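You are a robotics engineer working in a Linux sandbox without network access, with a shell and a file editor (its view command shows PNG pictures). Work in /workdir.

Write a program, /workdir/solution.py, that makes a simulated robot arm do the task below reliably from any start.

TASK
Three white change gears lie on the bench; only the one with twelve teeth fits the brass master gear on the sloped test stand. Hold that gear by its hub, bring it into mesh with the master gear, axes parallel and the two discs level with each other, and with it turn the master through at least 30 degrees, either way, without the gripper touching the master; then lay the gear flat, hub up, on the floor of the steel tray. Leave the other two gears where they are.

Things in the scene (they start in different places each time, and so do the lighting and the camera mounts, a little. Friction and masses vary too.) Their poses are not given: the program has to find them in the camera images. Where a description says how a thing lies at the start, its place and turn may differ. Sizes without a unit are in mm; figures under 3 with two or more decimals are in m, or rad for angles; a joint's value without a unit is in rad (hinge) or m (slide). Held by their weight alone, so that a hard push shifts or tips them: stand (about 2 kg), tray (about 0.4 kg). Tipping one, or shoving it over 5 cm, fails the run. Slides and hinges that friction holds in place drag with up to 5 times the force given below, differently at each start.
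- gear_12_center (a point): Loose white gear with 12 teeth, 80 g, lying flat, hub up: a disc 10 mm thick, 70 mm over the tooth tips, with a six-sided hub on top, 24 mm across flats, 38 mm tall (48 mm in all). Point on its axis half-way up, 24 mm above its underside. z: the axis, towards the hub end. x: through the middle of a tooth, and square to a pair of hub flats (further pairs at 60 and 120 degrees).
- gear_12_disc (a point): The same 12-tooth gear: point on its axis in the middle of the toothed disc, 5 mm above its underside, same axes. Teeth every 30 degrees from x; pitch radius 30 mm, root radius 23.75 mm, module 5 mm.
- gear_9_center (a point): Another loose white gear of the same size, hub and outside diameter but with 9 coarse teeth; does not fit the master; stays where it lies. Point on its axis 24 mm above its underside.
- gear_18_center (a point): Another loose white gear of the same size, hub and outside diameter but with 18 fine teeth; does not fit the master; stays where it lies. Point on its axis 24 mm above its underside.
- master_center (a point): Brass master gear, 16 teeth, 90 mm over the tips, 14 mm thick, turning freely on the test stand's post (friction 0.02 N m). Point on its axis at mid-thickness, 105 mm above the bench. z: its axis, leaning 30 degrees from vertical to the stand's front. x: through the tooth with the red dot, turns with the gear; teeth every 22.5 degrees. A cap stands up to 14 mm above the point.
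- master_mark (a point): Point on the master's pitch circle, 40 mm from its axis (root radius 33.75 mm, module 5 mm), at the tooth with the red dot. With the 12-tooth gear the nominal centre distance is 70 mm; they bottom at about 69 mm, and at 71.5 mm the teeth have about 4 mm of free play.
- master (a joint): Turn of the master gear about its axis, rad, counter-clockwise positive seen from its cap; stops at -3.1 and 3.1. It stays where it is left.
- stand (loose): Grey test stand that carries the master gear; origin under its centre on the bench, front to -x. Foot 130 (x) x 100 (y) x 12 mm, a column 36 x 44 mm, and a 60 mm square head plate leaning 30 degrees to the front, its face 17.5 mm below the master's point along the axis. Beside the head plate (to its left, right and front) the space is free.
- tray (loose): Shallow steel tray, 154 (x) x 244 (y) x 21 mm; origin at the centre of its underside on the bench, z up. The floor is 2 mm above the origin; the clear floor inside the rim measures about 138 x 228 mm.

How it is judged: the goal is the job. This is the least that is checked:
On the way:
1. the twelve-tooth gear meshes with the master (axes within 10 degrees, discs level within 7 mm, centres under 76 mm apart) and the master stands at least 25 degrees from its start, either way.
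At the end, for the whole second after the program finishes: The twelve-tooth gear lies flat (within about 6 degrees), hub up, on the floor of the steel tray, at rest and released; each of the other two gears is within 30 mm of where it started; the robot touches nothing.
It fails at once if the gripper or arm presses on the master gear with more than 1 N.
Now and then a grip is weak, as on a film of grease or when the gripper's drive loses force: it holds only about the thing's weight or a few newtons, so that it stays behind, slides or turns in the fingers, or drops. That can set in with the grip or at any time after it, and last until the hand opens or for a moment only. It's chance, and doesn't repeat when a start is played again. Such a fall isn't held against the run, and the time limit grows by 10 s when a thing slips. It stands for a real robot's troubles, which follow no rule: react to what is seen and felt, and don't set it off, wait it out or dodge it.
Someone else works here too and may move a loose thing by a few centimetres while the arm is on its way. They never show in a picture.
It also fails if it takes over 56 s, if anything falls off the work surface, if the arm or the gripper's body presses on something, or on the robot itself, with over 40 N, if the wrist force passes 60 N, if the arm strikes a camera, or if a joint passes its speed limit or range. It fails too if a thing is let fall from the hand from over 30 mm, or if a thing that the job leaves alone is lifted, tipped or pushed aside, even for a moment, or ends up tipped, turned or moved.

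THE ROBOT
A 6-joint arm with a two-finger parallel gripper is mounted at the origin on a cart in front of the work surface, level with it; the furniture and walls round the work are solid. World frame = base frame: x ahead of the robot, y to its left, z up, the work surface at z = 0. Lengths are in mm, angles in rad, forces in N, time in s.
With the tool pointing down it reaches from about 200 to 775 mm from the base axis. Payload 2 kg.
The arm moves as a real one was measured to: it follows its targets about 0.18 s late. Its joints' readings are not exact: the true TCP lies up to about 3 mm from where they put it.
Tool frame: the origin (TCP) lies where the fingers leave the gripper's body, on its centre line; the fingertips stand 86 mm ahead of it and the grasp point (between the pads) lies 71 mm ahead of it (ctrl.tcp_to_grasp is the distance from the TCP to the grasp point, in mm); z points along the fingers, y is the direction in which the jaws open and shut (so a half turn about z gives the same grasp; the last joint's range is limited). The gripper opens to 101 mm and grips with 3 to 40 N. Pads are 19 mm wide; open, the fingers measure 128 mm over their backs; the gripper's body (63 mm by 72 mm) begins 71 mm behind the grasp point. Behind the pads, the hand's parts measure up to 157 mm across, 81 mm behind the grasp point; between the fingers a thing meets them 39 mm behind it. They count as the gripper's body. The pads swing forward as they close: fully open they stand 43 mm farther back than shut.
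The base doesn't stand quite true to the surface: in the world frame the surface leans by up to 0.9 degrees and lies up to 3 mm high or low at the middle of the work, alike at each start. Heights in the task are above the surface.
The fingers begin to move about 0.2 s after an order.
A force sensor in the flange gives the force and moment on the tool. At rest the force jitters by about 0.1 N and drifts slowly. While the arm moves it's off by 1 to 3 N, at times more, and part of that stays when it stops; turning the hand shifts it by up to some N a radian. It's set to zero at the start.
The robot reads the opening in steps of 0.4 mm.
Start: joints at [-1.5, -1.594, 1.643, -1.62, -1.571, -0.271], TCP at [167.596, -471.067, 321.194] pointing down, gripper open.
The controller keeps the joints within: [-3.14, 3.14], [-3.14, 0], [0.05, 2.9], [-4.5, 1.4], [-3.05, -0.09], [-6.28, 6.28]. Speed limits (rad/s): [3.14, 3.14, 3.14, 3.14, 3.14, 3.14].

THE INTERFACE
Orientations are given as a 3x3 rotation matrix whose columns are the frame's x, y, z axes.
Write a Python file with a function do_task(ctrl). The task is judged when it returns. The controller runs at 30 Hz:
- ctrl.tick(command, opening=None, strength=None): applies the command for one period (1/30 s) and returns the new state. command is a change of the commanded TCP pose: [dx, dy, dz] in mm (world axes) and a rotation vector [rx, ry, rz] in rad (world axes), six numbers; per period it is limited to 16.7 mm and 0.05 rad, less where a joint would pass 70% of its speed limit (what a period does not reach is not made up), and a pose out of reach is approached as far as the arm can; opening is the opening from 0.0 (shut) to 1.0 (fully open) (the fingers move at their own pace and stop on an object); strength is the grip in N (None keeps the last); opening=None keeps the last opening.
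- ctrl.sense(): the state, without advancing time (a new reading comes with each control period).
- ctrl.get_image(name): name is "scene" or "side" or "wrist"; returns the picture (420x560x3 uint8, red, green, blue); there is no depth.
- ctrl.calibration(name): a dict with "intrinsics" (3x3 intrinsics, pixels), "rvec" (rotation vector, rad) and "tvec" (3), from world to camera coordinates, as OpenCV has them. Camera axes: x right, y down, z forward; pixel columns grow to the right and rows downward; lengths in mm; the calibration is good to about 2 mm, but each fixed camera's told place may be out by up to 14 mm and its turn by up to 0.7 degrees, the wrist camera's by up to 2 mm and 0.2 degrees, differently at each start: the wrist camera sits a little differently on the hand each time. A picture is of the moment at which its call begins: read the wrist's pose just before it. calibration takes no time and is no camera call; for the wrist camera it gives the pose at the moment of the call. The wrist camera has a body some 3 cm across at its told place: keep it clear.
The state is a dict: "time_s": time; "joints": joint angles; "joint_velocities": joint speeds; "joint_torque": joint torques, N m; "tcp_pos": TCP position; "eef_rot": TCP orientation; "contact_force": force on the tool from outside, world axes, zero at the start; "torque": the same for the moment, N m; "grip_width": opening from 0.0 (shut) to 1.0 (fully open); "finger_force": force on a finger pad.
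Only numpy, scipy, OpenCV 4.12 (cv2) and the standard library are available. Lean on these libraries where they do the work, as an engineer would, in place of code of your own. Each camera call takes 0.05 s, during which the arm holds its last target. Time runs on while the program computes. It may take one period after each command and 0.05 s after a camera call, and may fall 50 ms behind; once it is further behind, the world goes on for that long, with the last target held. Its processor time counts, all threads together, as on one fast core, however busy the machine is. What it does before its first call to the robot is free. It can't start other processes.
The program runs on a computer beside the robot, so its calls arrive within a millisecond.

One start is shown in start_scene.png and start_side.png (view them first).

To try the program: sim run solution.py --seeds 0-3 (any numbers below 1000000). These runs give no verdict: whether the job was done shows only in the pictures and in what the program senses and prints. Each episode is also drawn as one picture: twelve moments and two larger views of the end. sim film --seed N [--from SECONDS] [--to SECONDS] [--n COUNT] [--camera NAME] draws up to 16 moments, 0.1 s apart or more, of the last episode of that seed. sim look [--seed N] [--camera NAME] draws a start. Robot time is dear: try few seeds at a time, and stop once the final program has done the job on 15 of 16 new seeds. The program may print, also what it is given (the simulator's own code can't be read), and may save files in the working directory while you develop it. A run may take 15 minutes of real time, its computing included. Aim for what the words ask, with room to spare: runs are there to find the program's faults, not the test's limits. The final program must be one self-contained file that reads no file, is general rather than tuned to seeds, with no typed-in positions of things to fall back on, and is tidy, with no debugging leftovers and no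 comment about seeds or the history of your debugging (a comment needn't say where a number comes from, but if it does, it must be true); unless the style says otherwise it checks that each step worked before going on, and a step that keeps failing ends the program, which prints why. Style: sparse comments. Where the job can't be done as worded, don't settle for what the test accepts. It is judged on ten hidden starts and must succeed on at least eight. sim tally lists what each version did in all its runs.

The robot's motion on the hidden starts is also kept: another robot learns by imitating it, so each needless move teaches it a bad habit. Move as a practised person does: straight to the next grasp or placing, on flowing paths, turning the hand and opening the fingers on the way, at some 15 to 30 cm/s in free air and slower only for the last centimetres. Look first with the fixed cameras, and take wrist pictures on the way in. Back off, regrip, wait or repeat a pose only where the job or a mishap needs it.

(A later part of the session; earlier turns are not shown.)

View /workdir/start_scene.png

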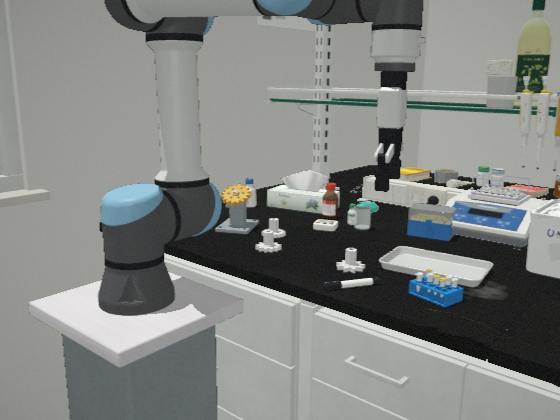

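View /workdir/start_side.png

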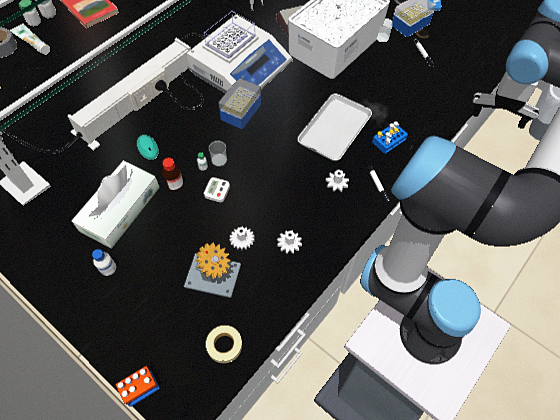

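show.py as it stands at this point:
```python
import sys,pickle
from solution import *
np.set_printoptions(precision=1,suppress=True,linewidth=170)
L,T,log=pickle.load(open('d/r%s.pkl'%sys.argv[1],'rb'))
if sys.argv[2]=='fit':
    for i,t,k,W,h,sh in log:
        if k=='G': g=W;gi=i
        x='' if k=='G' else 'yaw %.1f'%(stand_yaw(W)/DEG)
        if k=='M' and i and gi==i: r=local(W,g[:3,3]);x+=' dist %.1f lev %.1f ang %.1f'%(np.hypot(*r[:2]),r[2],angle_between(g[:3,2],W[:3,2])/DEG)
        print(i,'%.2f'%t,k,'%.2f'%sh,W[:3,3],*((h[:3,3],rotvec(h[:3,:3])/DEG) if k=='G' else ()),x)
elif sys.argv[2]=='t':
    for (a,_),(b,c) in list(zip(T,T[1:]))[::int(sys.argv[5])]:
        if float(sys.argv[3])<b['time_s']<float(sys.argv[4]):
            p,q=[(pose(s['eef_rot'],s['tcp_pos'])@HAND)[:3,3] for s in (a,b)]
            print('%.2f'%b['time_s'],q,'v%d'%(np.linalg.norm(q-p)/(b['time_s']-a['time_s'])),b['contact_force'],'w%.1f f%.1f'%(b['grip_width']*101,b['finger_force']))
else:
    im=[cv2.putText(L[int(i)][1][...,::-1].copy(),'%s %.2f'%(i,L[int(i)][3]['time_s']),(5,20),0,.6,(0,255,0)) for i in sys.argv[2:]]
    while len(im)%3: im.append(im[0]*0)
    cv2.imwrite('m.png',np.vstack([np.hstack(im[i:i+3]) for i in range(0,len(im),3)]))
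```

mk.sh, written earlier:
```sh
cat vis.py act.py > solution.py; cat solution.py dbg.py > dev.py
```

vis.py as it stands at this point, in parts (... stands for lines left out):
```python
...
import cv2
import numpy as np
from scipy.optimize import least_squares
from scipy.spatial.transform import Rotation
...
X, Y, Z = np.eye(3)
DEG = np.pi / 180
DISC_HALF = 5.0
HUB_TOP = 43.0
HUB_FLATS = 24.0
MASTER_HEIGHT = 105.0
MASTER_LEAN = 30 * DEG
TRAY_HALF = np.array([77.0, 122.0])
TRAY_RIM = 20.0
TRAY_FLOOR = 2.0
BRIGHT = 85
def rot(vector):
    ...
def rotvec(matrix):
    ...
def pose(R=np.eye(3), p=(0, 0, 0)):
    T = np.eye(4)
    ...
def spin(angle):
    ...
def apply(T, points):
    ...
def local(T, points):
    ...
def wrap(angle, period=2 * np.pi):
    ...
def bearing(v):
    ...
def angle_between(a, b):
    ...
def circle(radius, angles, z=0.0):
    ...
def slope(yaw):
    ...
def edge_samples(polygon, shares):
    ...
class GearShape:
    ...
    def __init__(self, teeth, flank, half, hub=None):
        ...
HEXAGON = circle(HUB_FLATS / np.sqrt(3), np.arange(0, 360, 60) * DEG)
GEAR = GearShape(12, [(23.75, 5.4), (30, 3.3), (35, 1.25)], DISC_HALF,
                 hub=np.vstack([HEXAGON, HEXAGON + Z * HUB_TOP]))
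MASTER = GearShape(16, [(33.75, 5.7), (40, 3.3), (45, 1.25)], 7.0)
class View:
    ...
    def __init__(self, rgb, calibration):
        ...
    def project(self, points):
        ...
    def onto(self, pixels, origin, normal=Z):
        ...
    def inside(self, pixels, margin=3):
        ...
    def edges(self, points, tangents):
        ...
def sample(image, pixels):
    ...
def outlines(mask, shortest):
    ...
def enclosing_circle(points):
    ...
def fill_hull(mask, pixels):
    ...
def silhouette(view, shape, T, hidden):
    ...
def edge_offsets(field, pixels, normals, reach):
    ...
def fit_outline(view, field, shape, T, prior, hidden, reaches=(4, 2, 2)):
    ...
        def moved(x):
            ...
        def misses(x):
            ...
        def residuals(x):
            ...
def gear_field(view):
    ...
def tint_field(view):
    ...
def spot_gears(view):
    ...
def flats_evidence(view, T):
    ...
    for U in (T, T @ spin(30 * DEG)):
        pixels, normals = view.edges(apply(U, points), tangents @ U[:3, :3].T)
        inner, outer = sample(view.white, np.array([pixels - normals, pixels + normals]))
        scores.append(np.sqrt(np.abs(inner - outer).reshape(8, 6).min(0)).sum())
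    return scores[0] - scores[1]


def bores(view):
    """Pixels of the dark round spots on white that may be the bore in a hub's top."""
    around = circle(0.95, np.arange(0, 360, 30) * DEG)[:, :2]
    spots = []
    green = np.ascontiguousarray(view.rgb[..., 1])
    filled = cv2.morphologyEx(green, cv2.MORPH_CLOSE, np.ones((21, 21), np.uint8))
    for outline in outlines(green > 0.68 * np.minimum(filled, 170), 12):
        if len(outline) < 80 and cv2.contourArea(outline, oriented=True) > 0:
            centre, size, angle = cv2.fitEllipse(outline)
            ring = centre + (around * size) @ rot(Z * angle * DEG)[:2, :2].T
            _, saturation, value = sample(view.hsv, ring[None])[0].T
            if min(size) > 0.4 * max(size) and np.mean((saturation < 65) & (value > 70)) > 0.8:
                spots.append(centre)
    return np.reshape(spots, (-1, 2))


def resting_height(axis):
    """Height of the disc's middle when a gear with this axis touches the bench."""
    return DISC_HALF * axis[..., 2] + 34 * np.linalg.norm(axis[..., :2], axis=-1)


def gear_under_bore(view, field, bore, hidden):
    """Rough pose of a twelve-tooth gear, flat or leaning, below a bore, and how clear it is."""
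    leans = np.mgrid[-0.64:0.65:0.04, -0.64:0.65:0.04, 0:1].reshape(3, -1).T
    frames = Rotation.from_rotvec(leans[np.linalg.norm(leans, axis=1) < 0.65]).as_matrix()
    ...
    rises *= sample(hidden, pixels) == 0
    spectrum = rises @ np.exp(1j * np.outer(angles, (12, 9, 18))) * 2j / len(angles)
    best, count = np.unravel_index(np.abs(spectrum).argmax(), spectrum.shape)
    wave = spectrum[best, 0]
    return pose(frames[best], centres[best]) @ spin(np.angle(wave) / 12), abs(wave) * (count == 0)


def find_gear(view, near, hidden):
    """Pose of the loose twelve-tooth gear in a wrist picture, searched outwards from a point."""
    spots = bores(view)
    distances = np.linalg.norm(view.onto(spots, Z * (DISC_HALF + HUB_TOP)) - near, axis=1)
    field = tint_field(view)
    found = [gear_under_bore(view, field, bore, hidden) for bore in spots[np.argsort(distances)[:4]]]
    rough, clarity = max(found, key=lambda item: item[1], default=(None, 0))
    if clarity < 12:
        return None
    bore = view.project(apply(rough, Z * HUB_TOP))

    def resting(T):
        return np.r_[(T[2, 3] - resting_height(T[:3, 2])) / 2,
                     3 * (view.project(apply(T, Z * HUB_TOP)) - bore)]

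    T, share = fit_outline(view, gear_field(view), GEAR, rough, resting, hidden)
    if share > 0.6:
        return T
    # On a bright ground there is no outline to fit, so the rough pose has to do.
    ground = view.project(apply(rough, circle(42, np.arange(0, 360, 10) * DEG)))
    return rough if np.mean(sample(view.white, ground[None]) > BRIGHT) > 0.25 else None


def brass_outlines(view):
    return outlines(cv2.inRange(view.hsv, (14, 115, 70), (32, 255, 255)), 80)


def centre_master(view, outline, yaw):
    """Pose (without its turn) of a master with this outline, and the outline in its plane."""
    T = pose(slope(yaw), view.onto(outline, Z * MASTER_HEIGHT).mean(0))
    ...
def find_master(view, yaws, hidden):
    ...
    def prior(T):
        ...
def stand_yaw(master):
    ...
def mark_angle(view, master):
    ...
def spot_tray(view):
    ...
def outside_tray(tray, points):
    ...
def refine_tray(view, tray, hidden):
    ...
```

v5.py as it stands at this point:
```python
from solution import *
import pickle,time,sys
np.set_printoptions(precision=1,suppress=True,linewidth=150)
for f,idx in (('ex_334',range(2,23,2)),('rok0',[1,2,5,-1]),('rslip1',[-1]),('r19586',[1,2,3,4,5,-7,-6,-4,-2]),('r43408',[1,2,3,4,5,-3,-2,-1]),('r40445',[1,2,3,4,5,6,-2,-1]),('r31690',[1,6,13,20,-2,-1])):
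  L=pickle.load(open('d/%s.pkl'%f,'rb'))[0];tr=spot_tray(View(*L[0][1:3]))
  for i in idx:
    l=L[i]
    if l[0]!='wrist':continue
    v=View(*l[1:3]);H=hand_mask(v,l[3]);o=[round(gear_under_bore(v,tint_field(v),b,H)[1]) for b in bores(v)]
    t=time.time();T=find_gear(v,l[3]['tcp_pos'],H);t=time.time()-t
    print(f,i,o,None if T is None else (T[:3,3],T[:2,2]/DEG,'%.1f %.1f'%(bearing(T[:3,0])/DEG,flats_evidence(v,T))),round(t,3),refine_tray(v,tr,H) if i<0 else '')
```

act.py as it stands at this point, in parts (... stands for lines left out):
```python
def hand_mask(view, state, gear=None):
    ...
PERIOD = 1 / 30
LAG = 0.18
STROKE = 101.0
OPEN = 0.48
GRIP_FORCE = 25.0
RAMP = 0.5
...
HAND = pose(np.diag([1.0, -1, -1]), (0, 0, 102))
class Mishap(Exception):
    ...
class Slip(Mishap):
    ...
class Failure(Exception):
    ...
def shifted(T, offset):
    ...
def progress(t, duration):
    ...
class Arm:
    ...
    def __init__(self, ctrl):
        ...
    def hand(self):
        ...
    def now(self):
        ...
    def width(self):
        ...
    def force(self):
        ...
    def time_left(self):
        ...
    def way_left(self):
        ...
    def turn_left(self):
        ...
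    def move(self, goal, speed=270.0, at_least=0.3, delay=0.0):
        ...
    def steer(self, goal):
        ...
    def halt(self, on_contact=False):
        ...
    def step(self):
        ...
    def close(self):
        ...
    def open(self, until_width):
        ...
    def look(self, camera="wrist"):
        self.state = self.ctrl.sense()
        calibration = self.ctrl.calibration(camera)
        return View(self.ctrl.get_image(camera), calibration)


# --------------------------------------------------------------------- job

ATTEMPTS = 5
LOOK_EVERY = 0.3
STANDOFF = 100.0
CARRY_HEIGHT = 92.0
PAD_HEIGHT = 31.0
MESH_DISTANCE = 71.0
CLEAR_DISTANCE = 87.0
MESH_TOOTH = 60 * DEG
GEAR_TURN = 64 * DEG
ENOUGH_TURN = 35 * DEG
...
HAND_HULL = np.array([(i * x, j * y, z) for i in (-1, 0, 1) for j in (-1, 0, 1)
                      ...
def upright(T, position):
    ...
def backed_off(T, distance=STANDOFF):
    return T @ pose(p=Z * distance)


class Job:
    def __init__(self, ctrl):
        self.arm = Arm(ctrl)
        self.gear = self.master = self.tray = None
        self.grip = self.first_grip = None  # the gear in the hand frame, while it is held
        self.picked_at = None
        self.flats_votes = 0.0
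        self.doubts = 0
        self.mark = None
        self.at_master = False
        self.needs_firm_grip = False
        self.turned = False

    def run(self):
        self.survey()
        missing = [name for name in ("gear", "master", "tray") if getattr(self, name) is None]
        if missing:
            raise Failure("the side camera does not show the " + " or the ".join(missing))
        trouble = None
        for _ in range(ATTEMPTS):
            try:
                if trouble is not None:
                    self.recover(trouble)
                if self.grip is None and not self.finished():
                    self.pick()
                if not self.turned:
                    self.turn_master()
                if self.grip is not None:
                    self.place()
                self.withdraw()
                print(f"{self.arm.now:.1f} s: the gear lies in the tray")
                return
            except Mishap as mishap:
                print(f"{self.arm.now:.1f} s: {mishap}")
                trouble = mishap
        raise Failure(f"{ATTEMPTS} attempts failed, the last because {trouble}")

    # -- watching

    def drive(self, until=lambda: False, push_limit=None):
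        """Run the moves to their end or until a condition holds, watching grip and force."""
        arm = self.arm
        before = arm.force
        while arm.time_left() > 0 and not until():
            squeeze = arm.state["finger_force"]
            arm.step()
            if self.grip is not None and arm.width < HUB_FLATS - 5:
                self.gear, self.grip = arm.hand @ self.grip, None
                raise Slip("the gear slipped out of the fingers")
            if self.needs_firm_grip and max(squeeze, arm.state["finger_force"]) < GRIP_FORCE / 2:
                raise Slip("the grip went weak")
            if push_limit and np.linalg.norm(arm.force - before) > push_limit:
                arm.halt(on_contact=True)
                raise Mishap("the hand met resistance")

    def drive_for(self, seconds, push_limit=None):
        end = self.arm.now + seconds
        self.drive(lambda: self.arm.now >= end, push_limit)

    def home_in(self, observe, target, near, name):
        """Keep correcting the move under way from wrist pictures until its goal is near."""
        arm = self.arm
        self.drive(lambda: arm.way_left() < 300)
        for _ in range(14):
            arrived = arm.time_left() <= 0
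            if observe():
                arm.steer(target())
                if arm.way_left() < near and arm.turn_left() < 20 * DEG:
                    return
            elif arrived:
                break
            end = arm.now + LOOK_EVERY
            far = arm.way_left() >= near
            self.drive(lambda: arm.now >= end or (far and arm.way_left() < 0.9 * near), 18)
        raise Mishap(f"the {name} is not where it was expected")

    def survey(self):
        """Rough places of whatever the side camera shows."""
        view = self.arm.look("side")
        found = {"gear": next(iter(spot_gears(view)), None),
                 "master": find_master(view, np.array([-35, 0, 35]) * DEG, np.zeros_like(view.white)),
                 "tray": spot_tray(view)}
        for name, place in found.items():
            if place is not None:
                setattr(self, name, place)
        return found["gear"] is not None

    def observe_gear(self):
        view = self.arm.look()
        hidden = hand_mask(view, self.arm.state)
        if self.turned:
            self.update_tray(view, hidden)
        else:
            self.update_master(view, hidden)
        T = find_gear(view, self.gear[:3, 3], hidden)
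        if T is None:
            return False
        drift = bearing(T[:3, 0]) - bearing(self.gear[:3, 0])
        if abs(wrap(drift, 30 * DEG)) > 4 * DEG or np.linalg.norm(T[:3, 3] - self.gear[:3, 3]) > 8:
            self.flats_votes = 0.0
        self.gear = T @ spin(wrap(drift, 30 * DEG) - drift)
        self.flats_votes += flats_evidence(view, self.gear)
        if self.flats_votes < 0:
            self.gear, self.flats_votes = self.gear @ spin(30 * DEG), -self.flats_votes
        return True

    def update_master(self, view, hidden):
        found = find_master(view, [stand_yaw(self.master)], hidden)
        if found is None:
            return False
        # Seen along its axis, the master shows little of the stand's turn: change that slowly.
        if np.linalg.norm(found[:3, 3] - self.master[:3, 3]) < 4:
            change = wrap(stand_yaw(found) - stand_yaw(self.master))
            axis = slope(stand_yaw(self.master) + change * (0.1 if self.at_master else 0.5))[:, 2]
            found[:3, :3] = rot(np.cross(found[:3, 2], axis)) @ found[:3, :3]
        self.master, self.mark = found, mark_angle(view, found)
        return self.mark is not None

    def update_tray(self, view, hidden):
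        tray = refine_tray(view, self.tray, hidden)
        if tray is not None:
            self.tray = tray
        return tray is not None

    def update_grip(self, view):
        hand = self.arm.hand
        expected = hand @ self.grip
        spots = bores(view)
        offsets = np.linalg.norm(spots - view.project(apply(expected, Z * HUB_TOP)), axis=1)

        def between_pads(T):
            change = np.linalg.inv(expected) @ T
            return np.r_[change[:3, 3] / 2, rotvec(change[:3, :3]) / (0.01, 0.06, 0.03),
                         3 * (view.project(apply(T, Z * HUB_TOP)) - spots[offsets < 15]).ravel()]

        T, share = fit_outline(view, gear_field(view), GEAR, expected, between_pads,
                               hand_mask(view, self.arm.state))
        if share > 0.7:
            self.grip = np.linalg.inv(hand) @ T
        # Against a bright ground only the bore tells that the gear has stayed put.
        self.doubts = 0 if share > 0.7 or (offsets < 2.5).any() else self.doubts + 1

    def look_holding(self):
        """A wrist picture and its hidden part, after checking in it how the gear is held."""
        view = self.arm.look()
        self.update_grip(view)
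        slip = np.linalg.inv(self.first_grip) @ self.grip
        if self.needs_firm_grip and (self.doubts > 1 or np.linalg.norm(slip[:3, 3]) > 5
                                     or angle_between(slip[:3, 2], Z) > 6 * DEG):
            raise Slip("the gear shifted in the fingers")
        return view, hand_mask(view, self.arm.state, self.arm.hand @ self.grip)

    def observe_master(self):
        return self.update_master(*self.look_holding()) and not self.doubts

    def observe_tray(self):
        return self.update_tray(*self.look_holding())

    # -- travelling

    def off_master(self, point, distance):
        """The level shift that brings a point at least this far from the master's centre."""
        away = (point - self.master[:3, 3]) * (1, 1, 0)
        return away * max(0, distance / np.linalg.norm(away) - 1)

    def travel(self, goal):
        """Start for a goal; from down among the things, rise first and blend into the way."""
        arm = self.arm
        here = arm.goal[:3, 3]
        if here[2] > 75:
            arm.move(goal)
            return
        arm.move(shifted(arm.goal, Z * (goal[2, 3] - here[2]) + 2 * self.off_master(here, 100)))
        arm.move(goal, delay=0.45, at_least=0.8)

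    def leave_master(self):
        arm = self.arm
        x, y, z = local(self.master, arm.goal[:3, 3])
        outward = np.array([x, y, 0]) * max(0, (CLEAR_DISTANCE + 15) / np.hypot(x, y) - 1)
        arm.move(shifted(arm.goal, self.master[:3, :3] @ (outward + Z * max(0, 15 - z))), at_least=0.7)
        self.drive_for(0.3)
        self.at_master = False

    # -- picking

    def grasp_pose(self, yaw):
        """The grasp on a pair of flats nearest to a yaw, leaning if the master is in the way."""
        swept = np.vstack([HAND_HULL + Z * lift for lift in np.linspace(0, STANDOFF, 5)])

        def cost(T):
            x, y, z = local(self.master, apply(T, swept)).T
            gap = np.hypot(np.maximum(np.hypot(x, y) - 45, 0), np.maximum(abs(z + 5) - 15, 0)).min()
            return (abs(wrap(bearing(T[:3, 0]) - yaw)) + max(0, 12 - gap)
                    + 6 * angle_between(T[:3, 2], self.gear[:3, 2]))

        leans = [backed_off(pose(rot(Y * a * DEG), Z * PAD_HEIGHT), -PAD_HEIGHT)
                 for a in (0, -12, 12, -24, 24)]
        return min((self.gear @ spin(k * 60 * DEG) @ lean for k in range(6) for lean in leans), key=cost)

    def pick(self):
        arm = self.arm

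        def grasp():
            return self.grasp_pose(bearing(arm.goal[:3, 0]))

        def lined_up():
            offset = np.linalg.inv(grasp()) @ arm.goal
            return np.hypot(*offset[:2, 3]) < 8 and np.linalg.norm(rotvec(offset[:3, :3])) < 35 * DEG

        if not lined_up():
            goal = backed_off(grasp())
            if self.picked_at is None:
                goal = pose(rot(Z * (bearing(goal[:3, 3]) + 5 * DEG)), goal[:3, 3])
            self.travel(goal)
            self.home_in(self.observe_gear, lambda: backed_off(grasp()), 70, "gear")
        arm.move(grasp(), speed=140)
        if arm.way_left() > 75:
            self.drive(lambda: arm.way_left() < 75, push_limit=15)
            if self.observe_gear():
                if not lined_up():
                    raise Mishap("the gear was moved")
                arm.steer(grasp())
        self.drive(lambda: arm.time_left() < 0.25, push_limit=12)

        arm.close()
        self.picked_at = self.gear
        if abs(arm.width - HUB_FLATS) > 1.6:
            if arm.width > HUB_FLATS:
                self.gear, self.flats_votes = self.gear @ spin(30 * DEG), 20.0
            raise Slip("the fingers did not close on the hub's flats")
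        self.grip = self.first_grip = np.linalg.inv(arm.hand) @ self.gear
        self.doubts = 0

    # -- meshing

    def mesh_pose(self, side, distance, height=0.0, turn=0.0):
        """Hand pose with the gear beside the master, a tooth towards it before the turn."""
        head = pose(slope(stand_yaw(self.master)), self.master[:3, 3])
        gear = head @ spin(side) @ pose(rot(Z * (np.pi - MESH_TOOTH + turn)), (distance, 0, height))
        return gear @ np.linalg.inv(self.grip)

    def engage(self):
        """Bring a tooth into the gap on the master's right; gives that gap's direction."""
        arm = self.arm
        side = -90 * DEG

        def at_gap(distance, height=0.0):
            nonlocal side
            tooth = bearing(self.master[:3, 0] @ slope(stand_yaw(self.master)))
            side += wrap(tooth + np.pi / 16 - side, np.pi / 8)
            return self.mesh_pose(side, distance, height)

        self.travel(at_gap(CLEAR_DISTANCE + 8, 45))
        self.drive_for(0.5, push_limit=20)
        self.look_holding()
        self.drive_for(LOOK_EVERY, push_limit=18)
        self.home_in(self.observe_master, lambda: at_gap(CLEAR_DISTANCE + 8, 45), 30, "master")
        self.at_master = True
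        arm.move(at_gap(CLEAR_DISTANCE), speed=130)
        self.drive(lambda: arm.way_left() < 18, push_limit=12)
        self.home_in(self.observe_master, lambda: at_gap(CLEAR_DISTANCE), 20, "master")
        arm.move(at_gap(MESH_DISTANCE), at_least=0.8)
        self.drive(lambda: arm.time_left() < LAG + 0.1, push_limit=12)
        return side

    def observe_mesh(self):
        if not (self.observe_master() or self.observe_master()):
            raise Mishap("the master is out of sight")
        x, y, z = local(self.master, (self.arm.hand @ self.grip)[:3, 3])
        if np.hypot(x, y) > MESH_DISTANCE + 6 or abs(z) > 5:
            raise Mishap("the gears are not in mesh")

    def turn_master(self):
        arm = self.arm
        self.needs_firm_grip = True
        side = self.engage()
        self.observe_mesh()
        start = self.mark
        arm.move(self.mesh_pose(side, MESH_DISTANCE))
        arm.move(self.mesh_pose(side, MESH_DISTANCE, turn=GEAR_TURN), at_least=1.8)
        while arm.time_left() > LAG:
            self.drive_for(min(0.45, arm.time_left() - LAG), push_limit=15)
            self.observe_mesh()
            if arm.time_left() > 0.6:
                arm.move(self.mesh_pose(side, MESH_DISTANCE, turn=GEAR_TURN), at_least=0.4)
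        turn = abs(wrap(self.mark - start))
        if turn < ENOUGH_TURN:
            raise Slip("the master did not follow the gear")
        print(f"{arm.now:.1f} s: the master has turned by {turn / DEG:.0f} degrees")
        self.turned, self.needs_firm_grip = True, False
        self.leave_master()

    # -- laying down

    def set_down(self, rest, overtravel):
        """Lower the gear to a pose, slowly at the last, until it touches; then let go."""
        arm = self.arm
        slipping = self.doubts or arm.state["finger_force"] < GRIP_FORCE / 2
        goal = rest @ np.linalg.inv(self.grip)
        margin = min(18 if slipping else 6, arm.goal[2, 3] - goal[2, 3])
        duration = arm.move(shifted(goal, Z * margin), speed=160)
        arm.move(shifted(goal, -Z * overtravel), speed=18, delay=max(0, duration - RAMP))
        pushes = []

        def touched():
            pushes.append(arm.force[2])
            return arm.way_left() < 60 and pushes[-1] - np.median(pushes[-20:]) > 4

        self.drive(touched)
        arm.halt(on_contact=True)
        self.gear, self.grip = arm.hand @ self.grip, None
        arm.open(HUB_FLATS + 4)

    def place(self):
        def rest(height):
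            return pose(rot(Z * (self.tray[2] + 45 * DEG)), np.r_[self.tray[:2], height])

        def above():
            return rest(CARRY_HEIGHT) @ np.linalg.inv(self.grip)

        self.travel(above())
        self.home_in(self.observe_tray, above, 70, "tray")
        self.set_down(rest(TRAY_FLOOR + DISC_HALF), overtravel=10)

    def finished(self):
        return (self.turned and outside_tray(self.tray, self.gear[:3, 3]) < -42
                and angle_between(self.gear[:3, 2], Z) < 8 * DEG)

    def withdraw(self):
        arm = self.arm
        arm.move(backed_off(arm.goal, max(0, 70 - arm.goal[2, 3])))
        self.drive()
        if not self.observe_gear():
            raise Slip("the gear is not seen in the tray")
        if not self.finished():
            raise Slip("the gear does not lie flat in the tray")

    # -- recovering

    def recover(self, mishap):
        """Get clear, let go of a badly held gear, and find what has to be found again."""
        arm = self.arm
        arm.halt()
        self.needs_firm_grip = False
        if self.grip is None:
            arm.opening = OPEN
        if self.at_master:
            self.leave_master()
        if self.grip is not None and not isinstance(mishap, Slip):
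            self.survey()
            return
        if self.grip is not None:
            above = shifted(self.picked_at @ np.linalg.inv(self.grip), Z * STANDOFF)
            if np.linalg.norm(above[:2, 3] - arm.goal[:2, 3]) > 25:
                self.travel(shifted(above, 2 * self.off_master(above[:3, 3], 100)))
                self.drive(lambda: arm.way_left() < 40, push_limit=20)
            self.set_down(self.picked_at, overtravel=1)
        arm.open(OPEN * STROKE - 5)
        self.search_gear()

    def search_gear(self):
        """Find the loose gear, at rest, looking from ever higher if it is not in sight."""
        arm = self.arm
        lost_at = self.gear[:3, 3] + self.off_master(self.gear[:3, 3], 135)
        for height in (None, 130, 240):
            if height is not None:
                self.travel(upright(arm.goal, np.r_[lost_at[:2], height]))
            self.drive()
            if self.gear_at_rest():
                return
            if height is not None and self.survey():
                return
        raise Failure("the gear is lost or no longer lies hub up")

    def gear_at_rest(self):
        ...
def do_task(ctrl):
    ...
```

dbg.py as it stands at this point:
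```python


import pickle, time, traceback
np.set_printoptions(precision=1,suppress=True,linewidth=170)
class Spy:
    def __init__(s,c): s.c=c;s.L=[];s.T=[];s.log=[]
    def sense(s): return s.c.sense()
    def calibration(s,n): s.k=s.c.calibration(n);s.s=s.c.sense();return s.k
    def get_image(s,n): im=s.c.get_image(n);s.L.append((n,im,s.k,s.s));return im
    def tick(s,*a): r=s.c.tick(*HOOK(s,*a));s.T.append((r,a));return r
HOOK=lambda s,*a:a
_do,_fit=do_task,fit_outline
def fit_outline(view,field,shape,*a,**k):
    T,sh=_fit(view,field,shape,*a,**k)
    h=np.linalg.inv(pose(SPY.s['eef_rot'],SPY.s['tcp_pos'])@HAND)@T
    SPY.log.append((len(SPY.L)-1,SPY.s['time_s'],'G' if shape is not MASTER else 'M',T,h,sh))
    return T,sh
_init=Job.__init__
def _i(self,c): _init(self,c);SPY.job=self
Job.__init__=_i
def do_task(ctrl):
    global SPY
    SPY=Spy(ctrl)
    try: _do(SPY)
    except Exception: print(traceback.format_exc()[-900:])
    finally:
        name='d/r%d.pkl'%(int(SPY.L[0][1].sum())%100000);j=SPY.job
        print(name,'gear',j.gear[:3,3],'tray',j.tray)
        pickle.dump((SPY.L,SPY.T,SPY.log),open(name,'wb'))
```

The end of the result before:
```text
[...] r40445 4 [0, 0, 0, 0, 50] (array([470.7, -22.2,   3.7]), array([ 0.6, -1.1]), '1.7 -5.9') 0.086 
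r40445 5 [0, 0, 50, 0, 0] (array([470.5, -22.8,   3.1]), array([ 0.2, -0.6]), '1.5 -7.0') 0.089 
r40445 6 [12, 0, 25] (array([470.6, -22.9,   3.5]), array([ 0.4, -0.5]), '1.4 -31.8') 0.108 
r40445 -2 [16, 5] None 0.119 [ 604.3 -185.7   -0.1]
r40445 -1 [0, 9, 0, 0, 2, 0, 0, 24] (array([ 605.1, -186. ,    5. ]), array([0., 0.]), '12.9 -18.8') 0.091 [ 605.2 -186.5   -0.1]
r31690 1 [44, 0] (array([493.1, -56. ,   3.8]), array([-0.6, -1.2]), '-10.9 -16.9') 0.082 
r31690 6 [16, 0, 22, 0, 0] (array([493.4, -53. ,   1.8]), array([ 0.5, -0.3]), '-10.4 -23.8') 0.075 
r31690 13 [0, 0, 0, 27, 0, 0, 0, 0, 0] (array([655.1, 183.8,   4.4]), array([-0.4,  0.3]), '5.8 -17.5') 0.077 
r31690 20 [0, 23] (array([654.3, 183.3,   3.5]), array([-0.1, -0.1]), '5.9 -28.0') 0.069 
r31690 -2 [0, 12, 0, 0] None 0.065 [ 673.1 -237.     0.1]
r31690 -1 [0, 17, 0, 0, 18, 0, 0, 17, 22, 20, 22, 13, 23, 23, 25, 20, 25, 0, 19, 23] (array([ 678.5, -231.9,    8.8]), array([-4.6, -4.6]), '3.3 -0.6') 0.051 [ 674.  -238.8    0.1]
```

```bash
cd /workdir; python3 - <<'E'
s=open('vis.py').read()
a=s.index("def bores(");b=s.index("def resting_height")
s=s[:a]+'''def bores(view):
    """Pixels of the dark round spots on white that may be the bore in a hub's top."""
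    green = np.ascontiguousarray(view.rgb[..., 1])
    ground = np.minimum(cv2.morphologyEx(green, cv2.MORPH_CLOSE, np.ones((21, 21), np.uint8)), 170)
    around = circle(0.95, np.arange(0, 360, 30) * DEG)[:, :2]
    spots = []
    for outline in outlines((ground > 70) & (green < ground // 3 * 2), 12):
        if len(outline) > 80:
            continue
        centre, size, angle = cv2.fitEllipse(outline)
        if not 0.45 * max(size) < min(size) < 30:
            continue
        ring = centre + (around * size) @ rot(Z * angle * DEG)[:2, :2].T
        _, saturation, value = sample(view.hsv, np.vstack([centre, ring])[None])[0].T
        if np.mean(((saturation < 65) & (value > max(70, 1.45 * value[0])))[1:]) > 0.8:
            spots.append(centre)
    return np.reshape(spots, (-1, 2))


'''+s[b:]
s=s.replace("def find_gear(view, near, hidden)","def find_gear(view, near, tray, hidden)").replace("clarity < 12","clarity < 9")
a=s.index("    if share > 0.6:\n        return T");b=s.index("def brass_outlines")
s=s[:a]+'''    if share > (0.45 if clarity > 25 else 0.7):
        return T
    # The tray leaves no outline to fit, so there the rough pose has to do.
    return rough if outside_tray(tray, rough[:3, 3]) < 0 else None


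'''+s[b:]
open('vis.py','w').write(s)
E
sh mk.sh; sed -i "s/l\[3\]\['tcp_pos'\],H/l[3]['tcp_pos'],tr,H/" v5.py; python3 v5.py
```

```text
ex_334 2 [0] None 0.005 
ex_334 4 [41, 0, 0] (array([457.9,  64.3,   5.4]), array([-0.3, -1. ]), '8.8 25.1') 0.018 
ex_334 6 [0, 48, 0, 0, 0] (array([457.6,  64.7,   5.6]), array([ 0.3, -1. ]), '8.9 3.2') 0.021 
ex_334 8 [2, 0, 0, 48, 0, 0, 0] (array([457.1,  64.8,   4.1]), array([ 0.1, -1.3]), '8.8 9.4') 0.02 
ex_334 10 [47, 0] (array([457.3,  64.4,   4.1]), array([-0.1, -0.9]), '8.8 9.8') 0.015 
ex_334 12 [0, 0] None 0.006 
ex_334 14 [0, 49, 0, 0, 0] (array([457.2,  64.4,   4. ]), array([-0.6, -1.3]), '8.8 11.4') 0.02 
ex_334 16 [35, 0, 0] (array([456.4,  65.1,   3.6]), array([-0.1, -0.5]), '9.0 7.7') 0.019 
ex_334 18 [0, 0, 0] None 0.01 
ex_334 22 [41, 16, 0, 0] (array([456.7,  64.9,   3.8]), array([-0.1, -0.6]), '9.0 12.1') 0.022 
rok0 1 [0] None 0.005 
rok0 2 [42, 0] (array([457.9,  64.2,   5.3]), array([-0.1, -1.1]), '8.8 28.5') 0.015 
rok0 5 [0, 0, 0, 0, 48, 0, 0] (array([457.4,  64.5,   4.8]), array([ 0.6, -1.3]), '8.8 3.8') 0.021 
rok0 -1 [0, 0, 20] (array([ 635.8, -328. ,    6.4]), array([2.3, 0. ]), '6.0 -10.2') 0.009 [ 637.8 -329.6   -0.2]
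rslip1 -1 [28, 0] (array([457.5,  64.7,   4.8]), array([ 0.3, -1. ]), '9.1 13.1') 0.015 None
r19586 1 [0, 0, 0] None 0.01 
r19586 2 [43, 0, 0] (array([394.1, 168.2,   5.2]), array([ 0. , -0.8]), '-5.3 -28.3') 0.019 
r19586 3 [0, 41, 0, 0] (array([393.7, 168.3,   5.3]), array([ 0.2, -1. ]), '-5.2 -3.5') 0.022 
r19586 4 [0, 46] (array([393.1, 168.5,   5.2]), array([ 0.4, -1.4]), '-5.1 -6.6') 0.017 
r19586 5 [0, 46, 0] (array([393. , 168.4,   5.2]), array([ 0.3, -0.8]), '-5.1 -3.5') 0.019 
r19586 -7 [3, 0] None 0.006 [ 551.2 -165.2   -0.2]
r19586 -6 [0, 15] (array([ 550.5, -163.2,    6.9]), array([ 2.3, -2.3]), '2.8 -7.1') 0.007 [ 552.  -166.4   -0.2]
r19586 -4 [0, 17] (array([ 552.1, -163.3,    6.4]), array([ 0. , -2.3]), '5.0 -6.0') 0.008 [ 552.7 -166.    -0.2]
r19586 -2 [0, 16] (array([ 551.7, -165.3,    5. ]), array([0., 0.]), '5.5 -5.1') 0.007 [ 552.9 -165.    -0.2]
r43408 1 [0, 0] None 0.007 
r43408 2 [41, 0, 0, 0] (array([452.8,  76.5,   4.5]), array([ 0.2, -1. ]), '17.0 -23.2') 0.02 
r43408 3 [0, 47, 0] (array([452.4,  76.9,   4.4]), array([-0.1, -1. ]), '-13.2 7.7') 0.017 
r43408 4 [0, 49, 0] (array([452. ,  77.1,   4.3]), array([ 0.5, -1.3]), '-13.3 -1.5') 0.017 
r43408 5 [49, 0] (array([452.2,  77.1,   4. ]), array([ 0.1, -0.6]), '-13.1 10.1') 0.016 
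r43408 -3 [0, 0, 0, 0] None 0.011 [ 642.4 -212.     0.1]
r43408 -2 [0, 0, 0] None 0.009 [ 643.7 -214.3    0.1]
r43408 -1 [0, 32] (array([ 644.4, -214.2,    5. ]), array([0., 0.]), '-11.9 15.8') 0.007 [ 644.8 -215.4    0.1]
r40445 1 [0, 45, 0] (array([454.2, -13.6,   3.6]), array([-0.4, -1.1]), '1.4 -23.9') 0.018 
r40445 2 [0, 40, 0] (array([454.1, -12.8,   3.5]), array([ 0. , -1.3]), '1.7 -14.8') 0.019 
r40445 3 [0, 0, 49] (array([470.6, -21.9,   4.6]), array([ 0. , -1.7]), '1.8 -10.1') 0.018 
r40445 4 [0, 0, 51] (array([470.7, -22.2,   3.7]), array([ 0.6, -0.8]), '1.7 -3.0') 0.02 
r40445 5 [0, 0, 50, 23] (array([470.5, -22.8,   3.1]), array([ 0.2, -0.6]), '1.5 -7.1') 0.021 
r40445 6 [0, 25, 15] (array([470.6, -22.9,   3.6]), array([ 0.4, -0.4]), '1.4 -32.2') 0.017 
r40445 -2 [16, 5, 7] None 0.013 [ 604.3 -185.7   -0.1]
r40445 -1 [0, 24] (array([ 605.1, -185.9,    5. ]), array([0., 0.]), '12.9 -18.4') 0.006 [ 605.2 -186.5   -0.1]
r31690 1 [43, 0] (array([493.1, -56. ,   3.9]), array([-0.8, -1.3]), '-11.0 -15.5') 0.014 
r31690 6 [16, 23] (array([493.4, -53. ,   1.8]), array([ 0.5, -0.3]), '-10.4 -22.7') 0.015 
r31690 13 [27, 0, 0] (array([655. , 183.8,   4.7]), array([-0.4,  0.1]), '5.9 -16.1') 0.019 
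r31690 20 [0, 23] (array([654.3, 183.3,   3.5]), array([-0.1, -0.1]), '5.9 -27.6') 0.015 
r31690 -2 [0, 0] None 0.006 [ 673.1 -237.     0.1]
r31690 -1 [0, 17] (array([ 678.5, -231.9,    8.8]), array([-4.6, -4.6]), '3.3 1.4') 0.007 [ 674.  -238.8    0.1]
```

```bash
cd /workdir; python3 - <<'E'
s=open('act.py').read()
def R(a,b):
    global s
    assert s.count(a)==1,a
    s=s.replace(a,b)
R("ATTEMPTS = 5","ATTEMPTS = 9")
R(''' > 4 * DEG or np.linalg.norm(T[:3, 3] - self.gear[:3, 3]) > 8:
            self.flats_votes = 0.0
''',''' > 3 * DEG:
            self.flats_votes = 0.0
        elif np.linalg.norm(T[:3, 3] - self.gear[:3, 3]) > 8:
            self.flats_votes = min(self.flats_votes, 5.0)
''')
R('''        self.doubts = 0

    # -- meshing''','''        self.doubts = 0

    def lift(self, goal):
        """Start carrying the gear to a goal and check that it comes along."""
        self.needs_firm_grip = True
        self.travel(goal)
        self.drive_for(0.5, push_limit=20)
        self.look_holding()
        self.drive_for(LOOK_EVERY, push_limit=18)

    # -- meshing''')
R('''        self.travel(at_gap(CLEAR_DISTANCE + 8, 45))
        self.drive_for(0.5, push_limit=20)
        self.look_holding()
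        self.drive_for(LOOK_EVERY, push_limit=18)
''','''        self.lift(at_gap(CLEAR_DISTANCE + 8, 45))
''')
R('''        self.needs_firm_grip = True
        side = self.engage()''','''        side = self.engage()''')
R('''        self.travel(above())
        self.home_in''','''        if self.arm.goal[2, 3] < CARRY_HEIGHT / 2:
            self.lift(above())
        else:
            self.travel(above())
        self.needs_firm_grip = False
        self.home_in''')
R('''        slipping = self.doubts or arm.state["finger_force"] < GRIP_FORCE / 2
''','')
R('''        margin = min(18 if slipping else 6, arm.goal[2, 3] - goal[2, 3])
''','''        margin = min(18 if self.doubts else overtravel / 2, arm.goal[2, 3] - goal[2, 3])
''')
R('''        self.drive(touched)
        arm.halt(on_contact=True)
''','''        self.drive(touched)
        self.let_go()

    def let_go(self):
        arm = self.arm
        arm.halt(on_contact=True)
''')
a=s.index("    def finished");b=s.index("    # -- recovering")
s=s[:a]+'''    def finished(self):
        """Whether the master is turned and the gear stands on the tray's floor, clear of the rim."""
        inside = -outside_tray(self.tray, apply(self.gear, Z * HUB_TOP))
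        level = angle_between(self.gear[:3, 2], Z) < 5 * DEG
        return self.turned and inside > (46 if level else 60)

    def withdraw(self):
        arm = self.arm
        if arm.goal[2, 3] < 50:
            arm.move(backed_off(arm.goal, 65))
            self.drive()
        view = arm.look()
        offsets = bores(view) - view.project(apply(self.gear, Z * HUB_TOP))
        if not (self.finished() and (np.linalg.norm(offsets, axis=1) < 8).any()):
            raise Mishap("the gear is not where it was laid down")

'''+s[b:]
R('''            self.survey()
            return
        if self.grip is not None:
''','''            if not (self.observe_tray() if self.turned else self.observe_master()):
                self.survey()
            return
        if self.grip is not None:
            self.put_back()
        arm.open(OPEN * STROKE - 5)
        self.search_gear()

    def put_back(self):
        """Release the gear where it was picked up, a place known to be free."""
        arm = self.arm
        grasp = self.picked_at @ np.linalg.inv(self.grip)
        if np.linalg.norm(grasp[:3, 3] - arm.hand[:3, 3]) < 4:
            self.let_go()
            return
        if np.linalg.norm(grasp[:2, 3] - arm.goal[:2, 3]) > 25:
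            self.travel(shifted(grasp, Z * STANDOFF + 2 * self.off_master(grasp[:3, 3], 100)))
            self.drive(lambda: arm.way_left() < 40, push_limit=20)
            self.look_holding()
        self.set_down(self.picked_at, overtravel=1)
@@''')
s=s[:s.index("@@")]+s[s.index("\n    def search_gear"):]
open('act.py','w').write(s)
s=open('dbg.py').read()
s=s.replace("        pickle.dump","""        G={i:W for i,t,k,W,h,sh in SPY.log if k=='G'};Q=[]
        for i,t,k,W,h,sh in SPY.log:
            if k=='M' and i in G and sh>.65:
                r=local(W,G[i][:3,3])
                if np.hypot(*r[:2])<73.5 and abs(r[2])<15: Q.append([np.hypot(*r[:2]),r[2],angle_between(G[i][:3,2],W[:3,2])/DEG])
        if Q: print('mesh dist/level/angle',np.min(Q,0),np.max(Q,0))
        pickle.dump""")
open('dbg.py','w').write(s)
E
sh mk.sh; sim run dev.py --seeds 5-10 | grep -v drawn
```

```text
seed 5: ran (2.73 s, 0.07 s of it while the program computed)
  peaks (forces smoothed over 0.04 s; joint_speed as a share of its limit): {'wrist_N': 1.45, 'joint_speed': 0.2}
  printed:
    Traceback (most recent call last):
      File "/workdir/dev.py", line 1016, in do_task
        try: _do(SPY)
             ~~~^^^^^
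      File "/workdir/dev.py", line 990, in do_task
        Job(ctrl).run()
        ~~~~~~~~~~~~~^^
      File "/workdir/dev.py", line 602, in run
        self.pick()
        ~~~~~~~~~^^
      File "/workdir/dev.py", line 794, in pick
        self.home_in(self.observe_gear, lambda: backed_off(grasp()), 70, "gear")
        ~~~~~~~~~~~~^^^^^^^^^^^^^^^^^^^^^^^^^^^^^^^^^^^^^^^^^^^^^^^^^^^^^^^^^^^^
      File "/workdir/dev.py", line 643, in home_in
        if observe():
           ~~~~~~~^^
      File "/workdir/dev.py", line 672, in observe_gear
        T = find_gear(view, self.gear[:3, 3], hidden)
    TypeError: find_gear() missing 1 required positional argument: 'hidden'
    
    d/r72755.pkl gear [432.1   4.6   5. ] tray [ 621.9 -193.4   -0. ]
seed 6: ran (2.67 s)
  peaks (forces smoothed over 0.04 s; joint_speed as a share of its limit): {'wrist_N': 1.45, 'joint_speed': 0.19}
  printed:
    Traceback (most recent call last):
      File "/workdir/dev.py", line 1016, in do_task
        try: _do(SPY)
             ~~~^^^^^
      File "/workdir/dev.py", line 990, in do_task
        Job(ctrl).run()
        ~~~~~~~~~~~~~^^
      File "/workdir/dev.py", line 602, in run
        self.pick()
        ~~~~~~~~~^^
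      File "/workdir/dev.py", line 794, in pick
        self.home_in(self.observe_gear, lambda: backed_off(grasp()), 70, "gear")
        ~~~~~~~~~~~~^^^^^^^^^^^^^^^^^^^^^^^^^^^^^^^^^^^^^^^^^^^^^^^^^^^^^^^^^^^^
      File "/workdir/dev.py", line 643, in home_in
        if observe():
           ~~~~~~~^^
      File "/workdir/dev.py", line 672, in observe_gear
        T = find_gear(view, self.gear[:3, 3], hidden)
    TypeError: find_gear() missing 1 required positional argument: 'hidden'
    
    d/r8903.pkl gear [ 543.1 -110.3    5. ] tray [ 668.2 -245.    -0.1]
seed 7: ran (2.93 s)
  peaks (forces smoothed over 0.04 s; joint_speed as a share of its limit): {'wrist_N': 1.44, 'joint_speed': 0.21}
  printed:
    Traceback (most recent call last):
      File "/workdir/dev.py", line 1016, in do_task
        try: _do(SPY)
             ~~~^^^^^
      File "/workdir/dev.py", line 990, in do_task
        Job(ctrl).run()
        ~~~~~~~~~~~~~^^
      File "/workdir/dev.py", line 602, in run
        self.pick()
        ~~~~~~~~~^^
      File "/workdir/dev.py", line 794, in pick
        self.home_in(self.observe_gear, lambda: backed_off(grasp()), 70, "gear")
        ~~~~~~~~~~~~^^^^^^^^^^^^^^^^^^^^^^^^^^^^^^^^^^^^^^^^^^^^^^^^^^^^^^^^^^^^
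      File "/workdir/dev.py", line 643, in home_in
        if observe():
           ~~~~~~~^^
      File "/workdir/dev.py", line 672, in observe_gear
        T = find_gear(view, self.gear[:3, 3], hidden)
    TypeError: find_gear() missing 1 required positional argument: 'hidden'
    
    d/r10295.pkl gear [521.   12.8   5. ] tray [ 526.5 -228.9   -0.1]
seed 8: ran (3.13 s)
  peaks (forces smoothed over 0.04 s; joint_speed as a share of its limit): {'wrist_N': 1.43, 'joint_speed': 0.25}
  printed:
    Traceback (most recent call last):
      File "/workdir/dev.py", line 1016, in do_task
        try: _do(SPY)
             ~~~^^^^^
      File "/workdir/dev.py", line 990, in do_task
        Job(ctrl).run()
        ~~~~~~~~~~~~~^^
      File "/workdir/dev.py", line 602, in run
        self.pick()
        ~~~~~~~~~^^
      File "/workdir/dev.py", line 794, in pick
        self.home_in(self.observe_gear, lambda: backed_off(grasp()), 70, "gear")
        ~~~~~~~~~~~~^^^^^^^^^^^^^^^^^^^^^^^^^^^^^^^^^^^^^^^^^^^^^^^^^^^^^^^^^^^^
      File "/workdir/dev.py", line 643, in home_in
        if observe():
           ~~~~~~~^^
      File "/workdir/dev.py", line 672, in observe_gear
        T = find_gear(view, self.gear[:3, 3], hidden)
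    TypeError: find_gear() missing 1 required positional argument: 'hidden'
    
    d/r41792.pkl gear [411.1 133.3   5. ] tray [ 611.6 -214.1    0.1]
seed 9: ran (3.0 s)
  peaks (forces smoothed over 0.04 s; joint_speed as a share of its limit): {'wrist_N': 1.43, 'joint_speed': 0.22}
  printed:
    Traceback (most recent call last):
      File "/workdir/dev.py", line 1016, in do_task
        try: _do(SPY)
             ~~~^^^^^
      File "/workdir/dev.py", line 990, in do_task
        Job(ctrl).run()
        ~~~~~~~~~~~~~^^
      File "/workdir/dev.py", line 602, in run
        self.pick()
        ~~~~~~~~~^^
      File "/workdir/dev.py", line 794, in pick
        self.home_in(self.observe_gear, lambda: backed_off(grasp()), 70, "gear")
        ~~~~~~~~~~~~^^^^^^^^^^^^^^^^^^^^^^^^^^^^^^^^^^^^^^^^^^^^^^^^^^^^^^^^^^^^
      File "/workdir/dev.py", line 643, in home_in
        if observe():
           ~~~~~~~^^
      File "/workdir/dev.py", line 672, in observe_gear
        T = find_gear(view, self.gear[:3, 3], hidden)
    TypeError: find_gear() missing 1 required positional argument: 'hidden'
    
    d/r17773.pkl gear [479.4  63.    5. ] tray [ 525.6 -183.5    0.1]
seed 10: ran (2.97 s)
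  peaks (forces smoothed over 0.04 s; joint_speed as a share of its limit): {'wrist_N': 1.43, 'joint_speed': 0.22}
  printed:
    Traceback (most recent call last):
      File "/workdir/dev.py", line 1016, in do_task
        try: _do(SPY)
             ~~~^^^^^
      File "/workdir/dev.py", line 990, in do_task
        Job(ctrl).run()
        ~~~~~~~~~~~~~^^
      File "/workdir/dev.py", line 602, in run
        self.pick()
        ~~~~~~~~~^^
      File "/workdir/dev.py", line 794, in pick
        self.home_in(self.observe_gear, lambda: backed_off(grasp()), 70, "gear")
        ~~~~~~~~~~~~^^^^^^^^^^^^^^^^^^^^^^^^^^^^^^^^^^^^^^^^^^^^^^^^^^^^^^^^^^^^
      File "/workdir/dev.py", line 643, in home_in
        if observe():
           ~~~~~~~^^
      File "/workdir/dev.py", line 672, in observe_gear
        T = find_gear(view, self.gear[:3, 3], hidden)
    TypeError: find_gear() missing 1 required positional argument: 'hidden'
    
    d/r58144.pkl gear [478.5  47.5   5. ] tray [ 600.8 -257.5   -0.1]
6 run
```

```bash
cd /workdir; sed -i 's/find_gear(view, self.gear\[:3, 3\], hidden)/find_gear(view, self.gear[:3, 3], self.tray, hidden)/' act.py; sh mk.sh; wc -l vis.py act.py; sim run dev.py --seeds 5-6 | grep -v drawn
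```

```text
  404 vis.py
  588 act.py
  992 total
seed 5: ran (19.88 s, 0.07 s of it while the program computed)
  peaks (forces smoothed over 0.04 s; joint_speed as a share of its limit): {'wrist_N': 18.66, 'joint_speed': 0.34}
  printed:
    5.7 s: the grip went weak
    14.2 s: the master has turned by 44 degrees
    18.5 s: the gear lies in the tray
    d/r72755.pkl gear [ 623.1 -201.3    2.6] tray [ 623.  -201.3   -0.1]
    mesh dist/level/angle [71.2 -0.3  0.1] [72.8  0.4  2.9]
seed 6: ran (21.72 s)
  peaks (forces smoothed over 0.04 s; joint_speed as a share of its limit): {'wrist_N': 10.82, 'joint_speed': 0.36}
  printed:
    5.5 s: the grip went weak
    15.5 s: the master has turned by 44 degrees
    20.4 s: the gear lies in the tray
    d/r8903.pkl gear [ 662.6 -250.     5. ] tray [ 662.7 -250.1   -0.1]
    mesh dist/level/angle [71.2 -1.3  0.2] [71.8  0.9  0.5]
2 run
```

```bash
cd /workdir; python3 show.py 72755 t 5.4 10 4; python3 show.py 8903 t 5.3 9 6; python3 show.py 72755 fit | grep ' M 0.[6-9]';  sim run dev.py --seeds 7-12 | grep -v drawn
```

```text
5.57 [518.3  60.1 147.4] v120 [-3.  -3.4 -2.2] w23.4 f22.1
5.75 [536.1  69.5 144.6] v85 [-3.2 -2.8 -2.3] w23.1 f32.0
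5.88 [542.6  72.4 143.6] v33 [-3.3 -3.3 -2.1] w23.1 f32.1
6.02 [544.6  72.7 143.4] v8 [-3.4 -3.  -2.5] w23.1 f32.1
6.15 [545.1  71.4 143.5] v14 [-3.3 -3.4 -2.2] w23.1 f32.1
6.28 [544.1  68.6 143.1] v30 [-3.5 -3.2 -2.5] w23.1 f32.1
6.42 [539.1  64.  141.2] v68 [-2.9 -2.7 -2.3] w23.1 f32.1
6.55 [528.7  57.  137.2] v115 [-3.2 -3.4 -2.3] w23.1 f32.1
6.68 [514.2  48.  131.7] v142 [-2.7 -2.2 -1.7] w23.1 f32.1
6.82 [498.   38.3 125.6] v151 [-2.7 -2.5 -1.5] w23.1 f32.1
6.95 [481.2  28.4 119.5] v154 [-1.5 -1.7 -2. ] w23.1 f32.1
7.08 [464.5  18.6 113.4] v149 [-2.4 -2.8 -1.5] w23.1 f32.1
7.27 [446.2   8.  106.9] v105 [-0.7 -3.3 -0.4] w23.1 f32.1
7.40 [438.2   3.3 101.4] v69 [-1.  -3.5  0.2] w23.1 f32.1
7.53 [435.4   1.5  91.5] v92 [-1.2 -2.4  0.2] w23.1 f32.1
7.67 [434.9   1.1  75.5] v135 [-2.2 -2.1 -0.4] w23.1 f32.1
7.80 [435.1   1.   55.6] v154 [-1.5 -2.2  0.1] w23.1 f32.1
7.93 [435.4   0.9  35.1] v149 [-0.8 -2.4 -1.3] w23.1 f32.1
8.07 [435.4   1.   18. ] v111 [-1.1 -2.4 -0.9] w23.1 f32.1
8.20 [435.4   1.    7.9] v53 [-1.9 -2.3 -1.3] w23.1 f32.1
8.33 [435.7   0.9   4.6] v10 [-9.1 -0.4 22.9] w23.1 f35.0
8.47 [436.    0.9   4.8] v1 [-0.5 -2.3  2.2] w23.1 f32.4
8.60 [435.5   1.    4.8] v1 [-1.5 -2.   0.2] w34.4 f0.0
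8.78 [435.5   1.    4.9] v0 [-1.4 -2.2  0.3] w48.6 f0.0
8.92 [435.2   1.    4.5] v8 [-1.5 -2.4  0.2] w48.6 f0.0
9.05 [434.4   0.9   3.2] v10 [-1.3 -2.2  0.1] w48.6 f0.0
9.18 [434.    0.8   2.6] v3 [-1.1 -2.2  0.2] w45.4 f0.0
9.32 [433.9   0.8   2.4] v0 [-1.4 -2.   0.3] w28.7 f0.0
9.45 [434.    0.8   2.5] v0 [-1.8 -2.3  3.5] w23.4 f22.5
9.58 [434.    0.8   2.5] v0 [-1.6 -2.2  2.8] w23.4 f22.5
9.72 [433.7   0.8   3.5] v18 [-0.9 -1.9 -1.1] w23.4 f22.1
9.85 [433.6   0.9  11.2] v87 [-1.4 -2.6 -1.2] w23.4 f22.1
9.98 [433.8   0.8  30.7] v180 [-1.3 -2.4 -1.5] w23.4 f22.1
5.52 [522.1  80.4 150.8] v225 [-1.7 -0.1 -0.1] w23.8 f11.8
5.72 [518.6 124.1 150.7] v146 [-2.5  1.9 -0.7] w23.1 f32.0
5.92 [518.  126.5 149.3] v68 [-2.2  1.1 -0.8] w23.1 f32.0
6.12 [520.7  94.8 143. ] v217 [-2.9  0.4 -0.8] w23.1 f32.0
6.32 [524.6  45.6 133.8] v262 [-1.9  1.  -1.2] w23.1 f32.0
6.52 [528.5  -6.8 124.1] v268 [-2.9  0.4 -1.4] w23.1 f32.0
6.72 [532.3 -58.9 114.5] v255 [-2.2  0.6 -0.6] w23.1 f32.0
6.97 [ 535.  -103.8  105.9] v109 [-2.4 -0.4 -0.1] w23.1 f32.0
7.17 [ 535.8 -114.4   99.6] v55 [-2.6 -0.4  0.1] w23.1 f32.0
7.37 [ 536.3 -116.    80.6] v125 [-2.8  0.   0.4] w23.1 f32.0
7.57 [ 536.9 -116.5   51.2] v154 [-3.2 -0.8 -0.8] w23.1 f32.0
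7.77 [ 537.2 -116.6   22.9] v120 [-2.4 -0.1 -0.4] w23.1 f32.0
7.97 [ 537.3 -116.6    8.4] v38 [-2.6  0.1 -0.7] w23.1 f32.0
8.17 [ 537.7 -116.8    6. ] v2 [-5.1  1.5  7.8] w23.1 f33.0
8.37 [ 537.5 -116.7    6. ] v2 [-3.   0.   0.4] w30.1 f0.0
8.62 [ 537.4 -116.7    6.1] v1 [-2.7  0.3  0.5] w48.6 f0.0
8.82 [ 536.6 -116.4    5. ] v9 [-3.   0.1  0.7] w48.6 f0.0
0 0.00 M 0.97 [566.  170.7 102.7] yaw -34.5
0 0.00 M 0.97 [566.  170.6 102.6] yaw -34.4
0 0.00 M 0.98 [566.  170.9 102.9] yaw -10.6
8 5.13 M 0.98 [569.2 167.7 101. ] yaw -2.3 dist 160.9 lev 87.6 ang 22.2
9 5.45 M 0.93 [568.9 167.5 103. ] yaw -2.2 dist 122.7 lev 69.5 ang 11.6
10 5.60 M 0.92 [568.8 167.7 103.2] yaw -2.1 dist 108.5 lev 58.7 ang 6.4
15 10.62 M 0.95 [569.3 167.9 101. ] yaw -2.2 dist 163.5 lev 81.6 ang 21.3
16 10.93 M 0.95 [569.  167.8 102.5] yaw -2.1 dist 126.2 lev 63.6 ang 10.8
17 11.08 M 0.94 [568.7 167.8 103.4] yaw -2.1 dist 111.2 lev 53.7 ang 5.5
18 11.73 M 0.95 [568.5 167.8 104.2] yaw -2.1 dist 90.0 lev 15.6 ang 0.2
19 12.45 M 0.95 [568.4 167.8 103.8] yaw -2.2 dist 74.6 lev 0.1 ang 0.2
20 12.90 M 0.97 [568.3 168.  104.1] yaw -2.3 dist 71.2 lev -0.2 ang 0.1
21 13.35 M 0.97 [567.9 168.3 104.3] yaw -2.5 dist 71.6 lev -0.3 ang 0.4
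22 13.80 M 0.96 [567.7 168.6 103.6] yaw -2.7 dist 71.9 lev -0.2 ang 0.2
23 14.25 M 0.98 [567.7 168.9 102.4] yaw -2.5 dist 72.8 lev 0.4 ang 2.9
seed 7: ran (18.18 s)
  peaks (forces smoothed over 0.04 s; joint_speed as a share of its limit): {'wrist_N': 14.78, 'joint_speed': 0.29}
  printed:
    4.6 s: the grip went weak
    4.8 s: the gear slipped out of the fingers
    11.7 s: the master has turned by 44 degrees
    16.8 s: the gear lies in the tray
    d/r10295.pkl gear [ 524.4 -243.1    3.1] tray [ 524.4 -243.1   -0.1]
    mesh dist/level/angle [70.7 -0.8  0.3] [71.2  0.6  1.2]
seed 8: ran (16.23 s)
  peaks (forces smoothed over 0.04 s; joint_speed as a share of its limit): {'wrist_N': 16.89, 'joint_speed': 0.37}; upsets: ['gear_12 was moved 16 mm at 2.5 s']
  printed:
    9.7 s: the master has turned by 45 degrees
    14.9 s: the gear lies in the tray
    d/r41792.pkl gear [ 616.8 -196.5    3.8] tray [ 616.7 -196.6    0.1]
    mesh dist/level/angle [70.7 -0.3  0.2] [71.   0.2  0.8]
seed 9: ran (34.97 s)
  peaks (forces smoothed over 0.04 s; joint_speed as a share of its limit): {'wrist_N': 52.81, 'joint_speed': 0.32}; upsets: ['gear_12 was moved 22 mm at 2.3 s']
  printed:
    4.8 s: the grip went weak
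    10.0 s: the master is not where it was expected
    12.2 s: the master is not where it was expected
    14.3 s: the master is not where it was expected
    16.5 s: the master is not where it was expected
    20.9 s: the master is out of sight
    24.1 s: the master is not where it was expected
    28.6 s: the master is out of sight
    33.6 s: the master is out of sight
    Stopped: 9 attempts failed, the last because the master is out of sight
    d/r17773.pkl gear [612.9 145.9   5. ] tray [ 525.6 -183.5    0.1]
    mesh dist/level/angle [70.9 -0.8  0.1] [72.   0.6  0.3]
seed 10: ran (15.7 s)
  peaks (forces smoothed over 0.04 s; joint_speed as a share of its limit): {'wrist_N': 13.55, 'joint_speed': 0.43}
  printed:
    9.6 s: the master has turned by 45 degrees
    14.3 s: the gear lies in the tray
    d/r58144.pkl gear [ 604.1 -287.9    1.3] tray [ 604.1 -288.    -0.1]
    mesh dist/level/angle [70.7 -0.6  0.1] [71.2  0.2  0.3]
seed 11: ran (16.82 s)
  peaks (forces smoothed over 0.04 s; joint_speed as a share of its limit): {'wrist_N': 14.28, 'joint_speed': 0.34}
  printed:
    10.0 s: the master has turned by 45 degrees
    15.5 s: the gear lies in the tray
    d/r36008.pkl gear [ 576.5 -350.3    1.5] tray [ 576.5 -350.2    0.1]
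    mesh dist/level/angle [70.6 -0.4  0.1] [71.4  0.2  0.2]
seed 12: ran (14.42 s, 0.05 s of it while the program computed)
  peaks (forces smoothed over 0.04 s; joint_speed as a share of its limit): {'wrist_N': 15.37, 'joint_speed': 0.36}
  printed:
    8.5 s: the master has turned by 45 degrees
    13.1 s: the gear lies in the tray
    d/r85747.pkl gear [ 637.  -276.2    3.9] tray [ 636.9 -276.1    0. ]
    mesh dist/level/angle [71.2 -0.8  0.2] [71.9  1.2  0.4]
6 run
```

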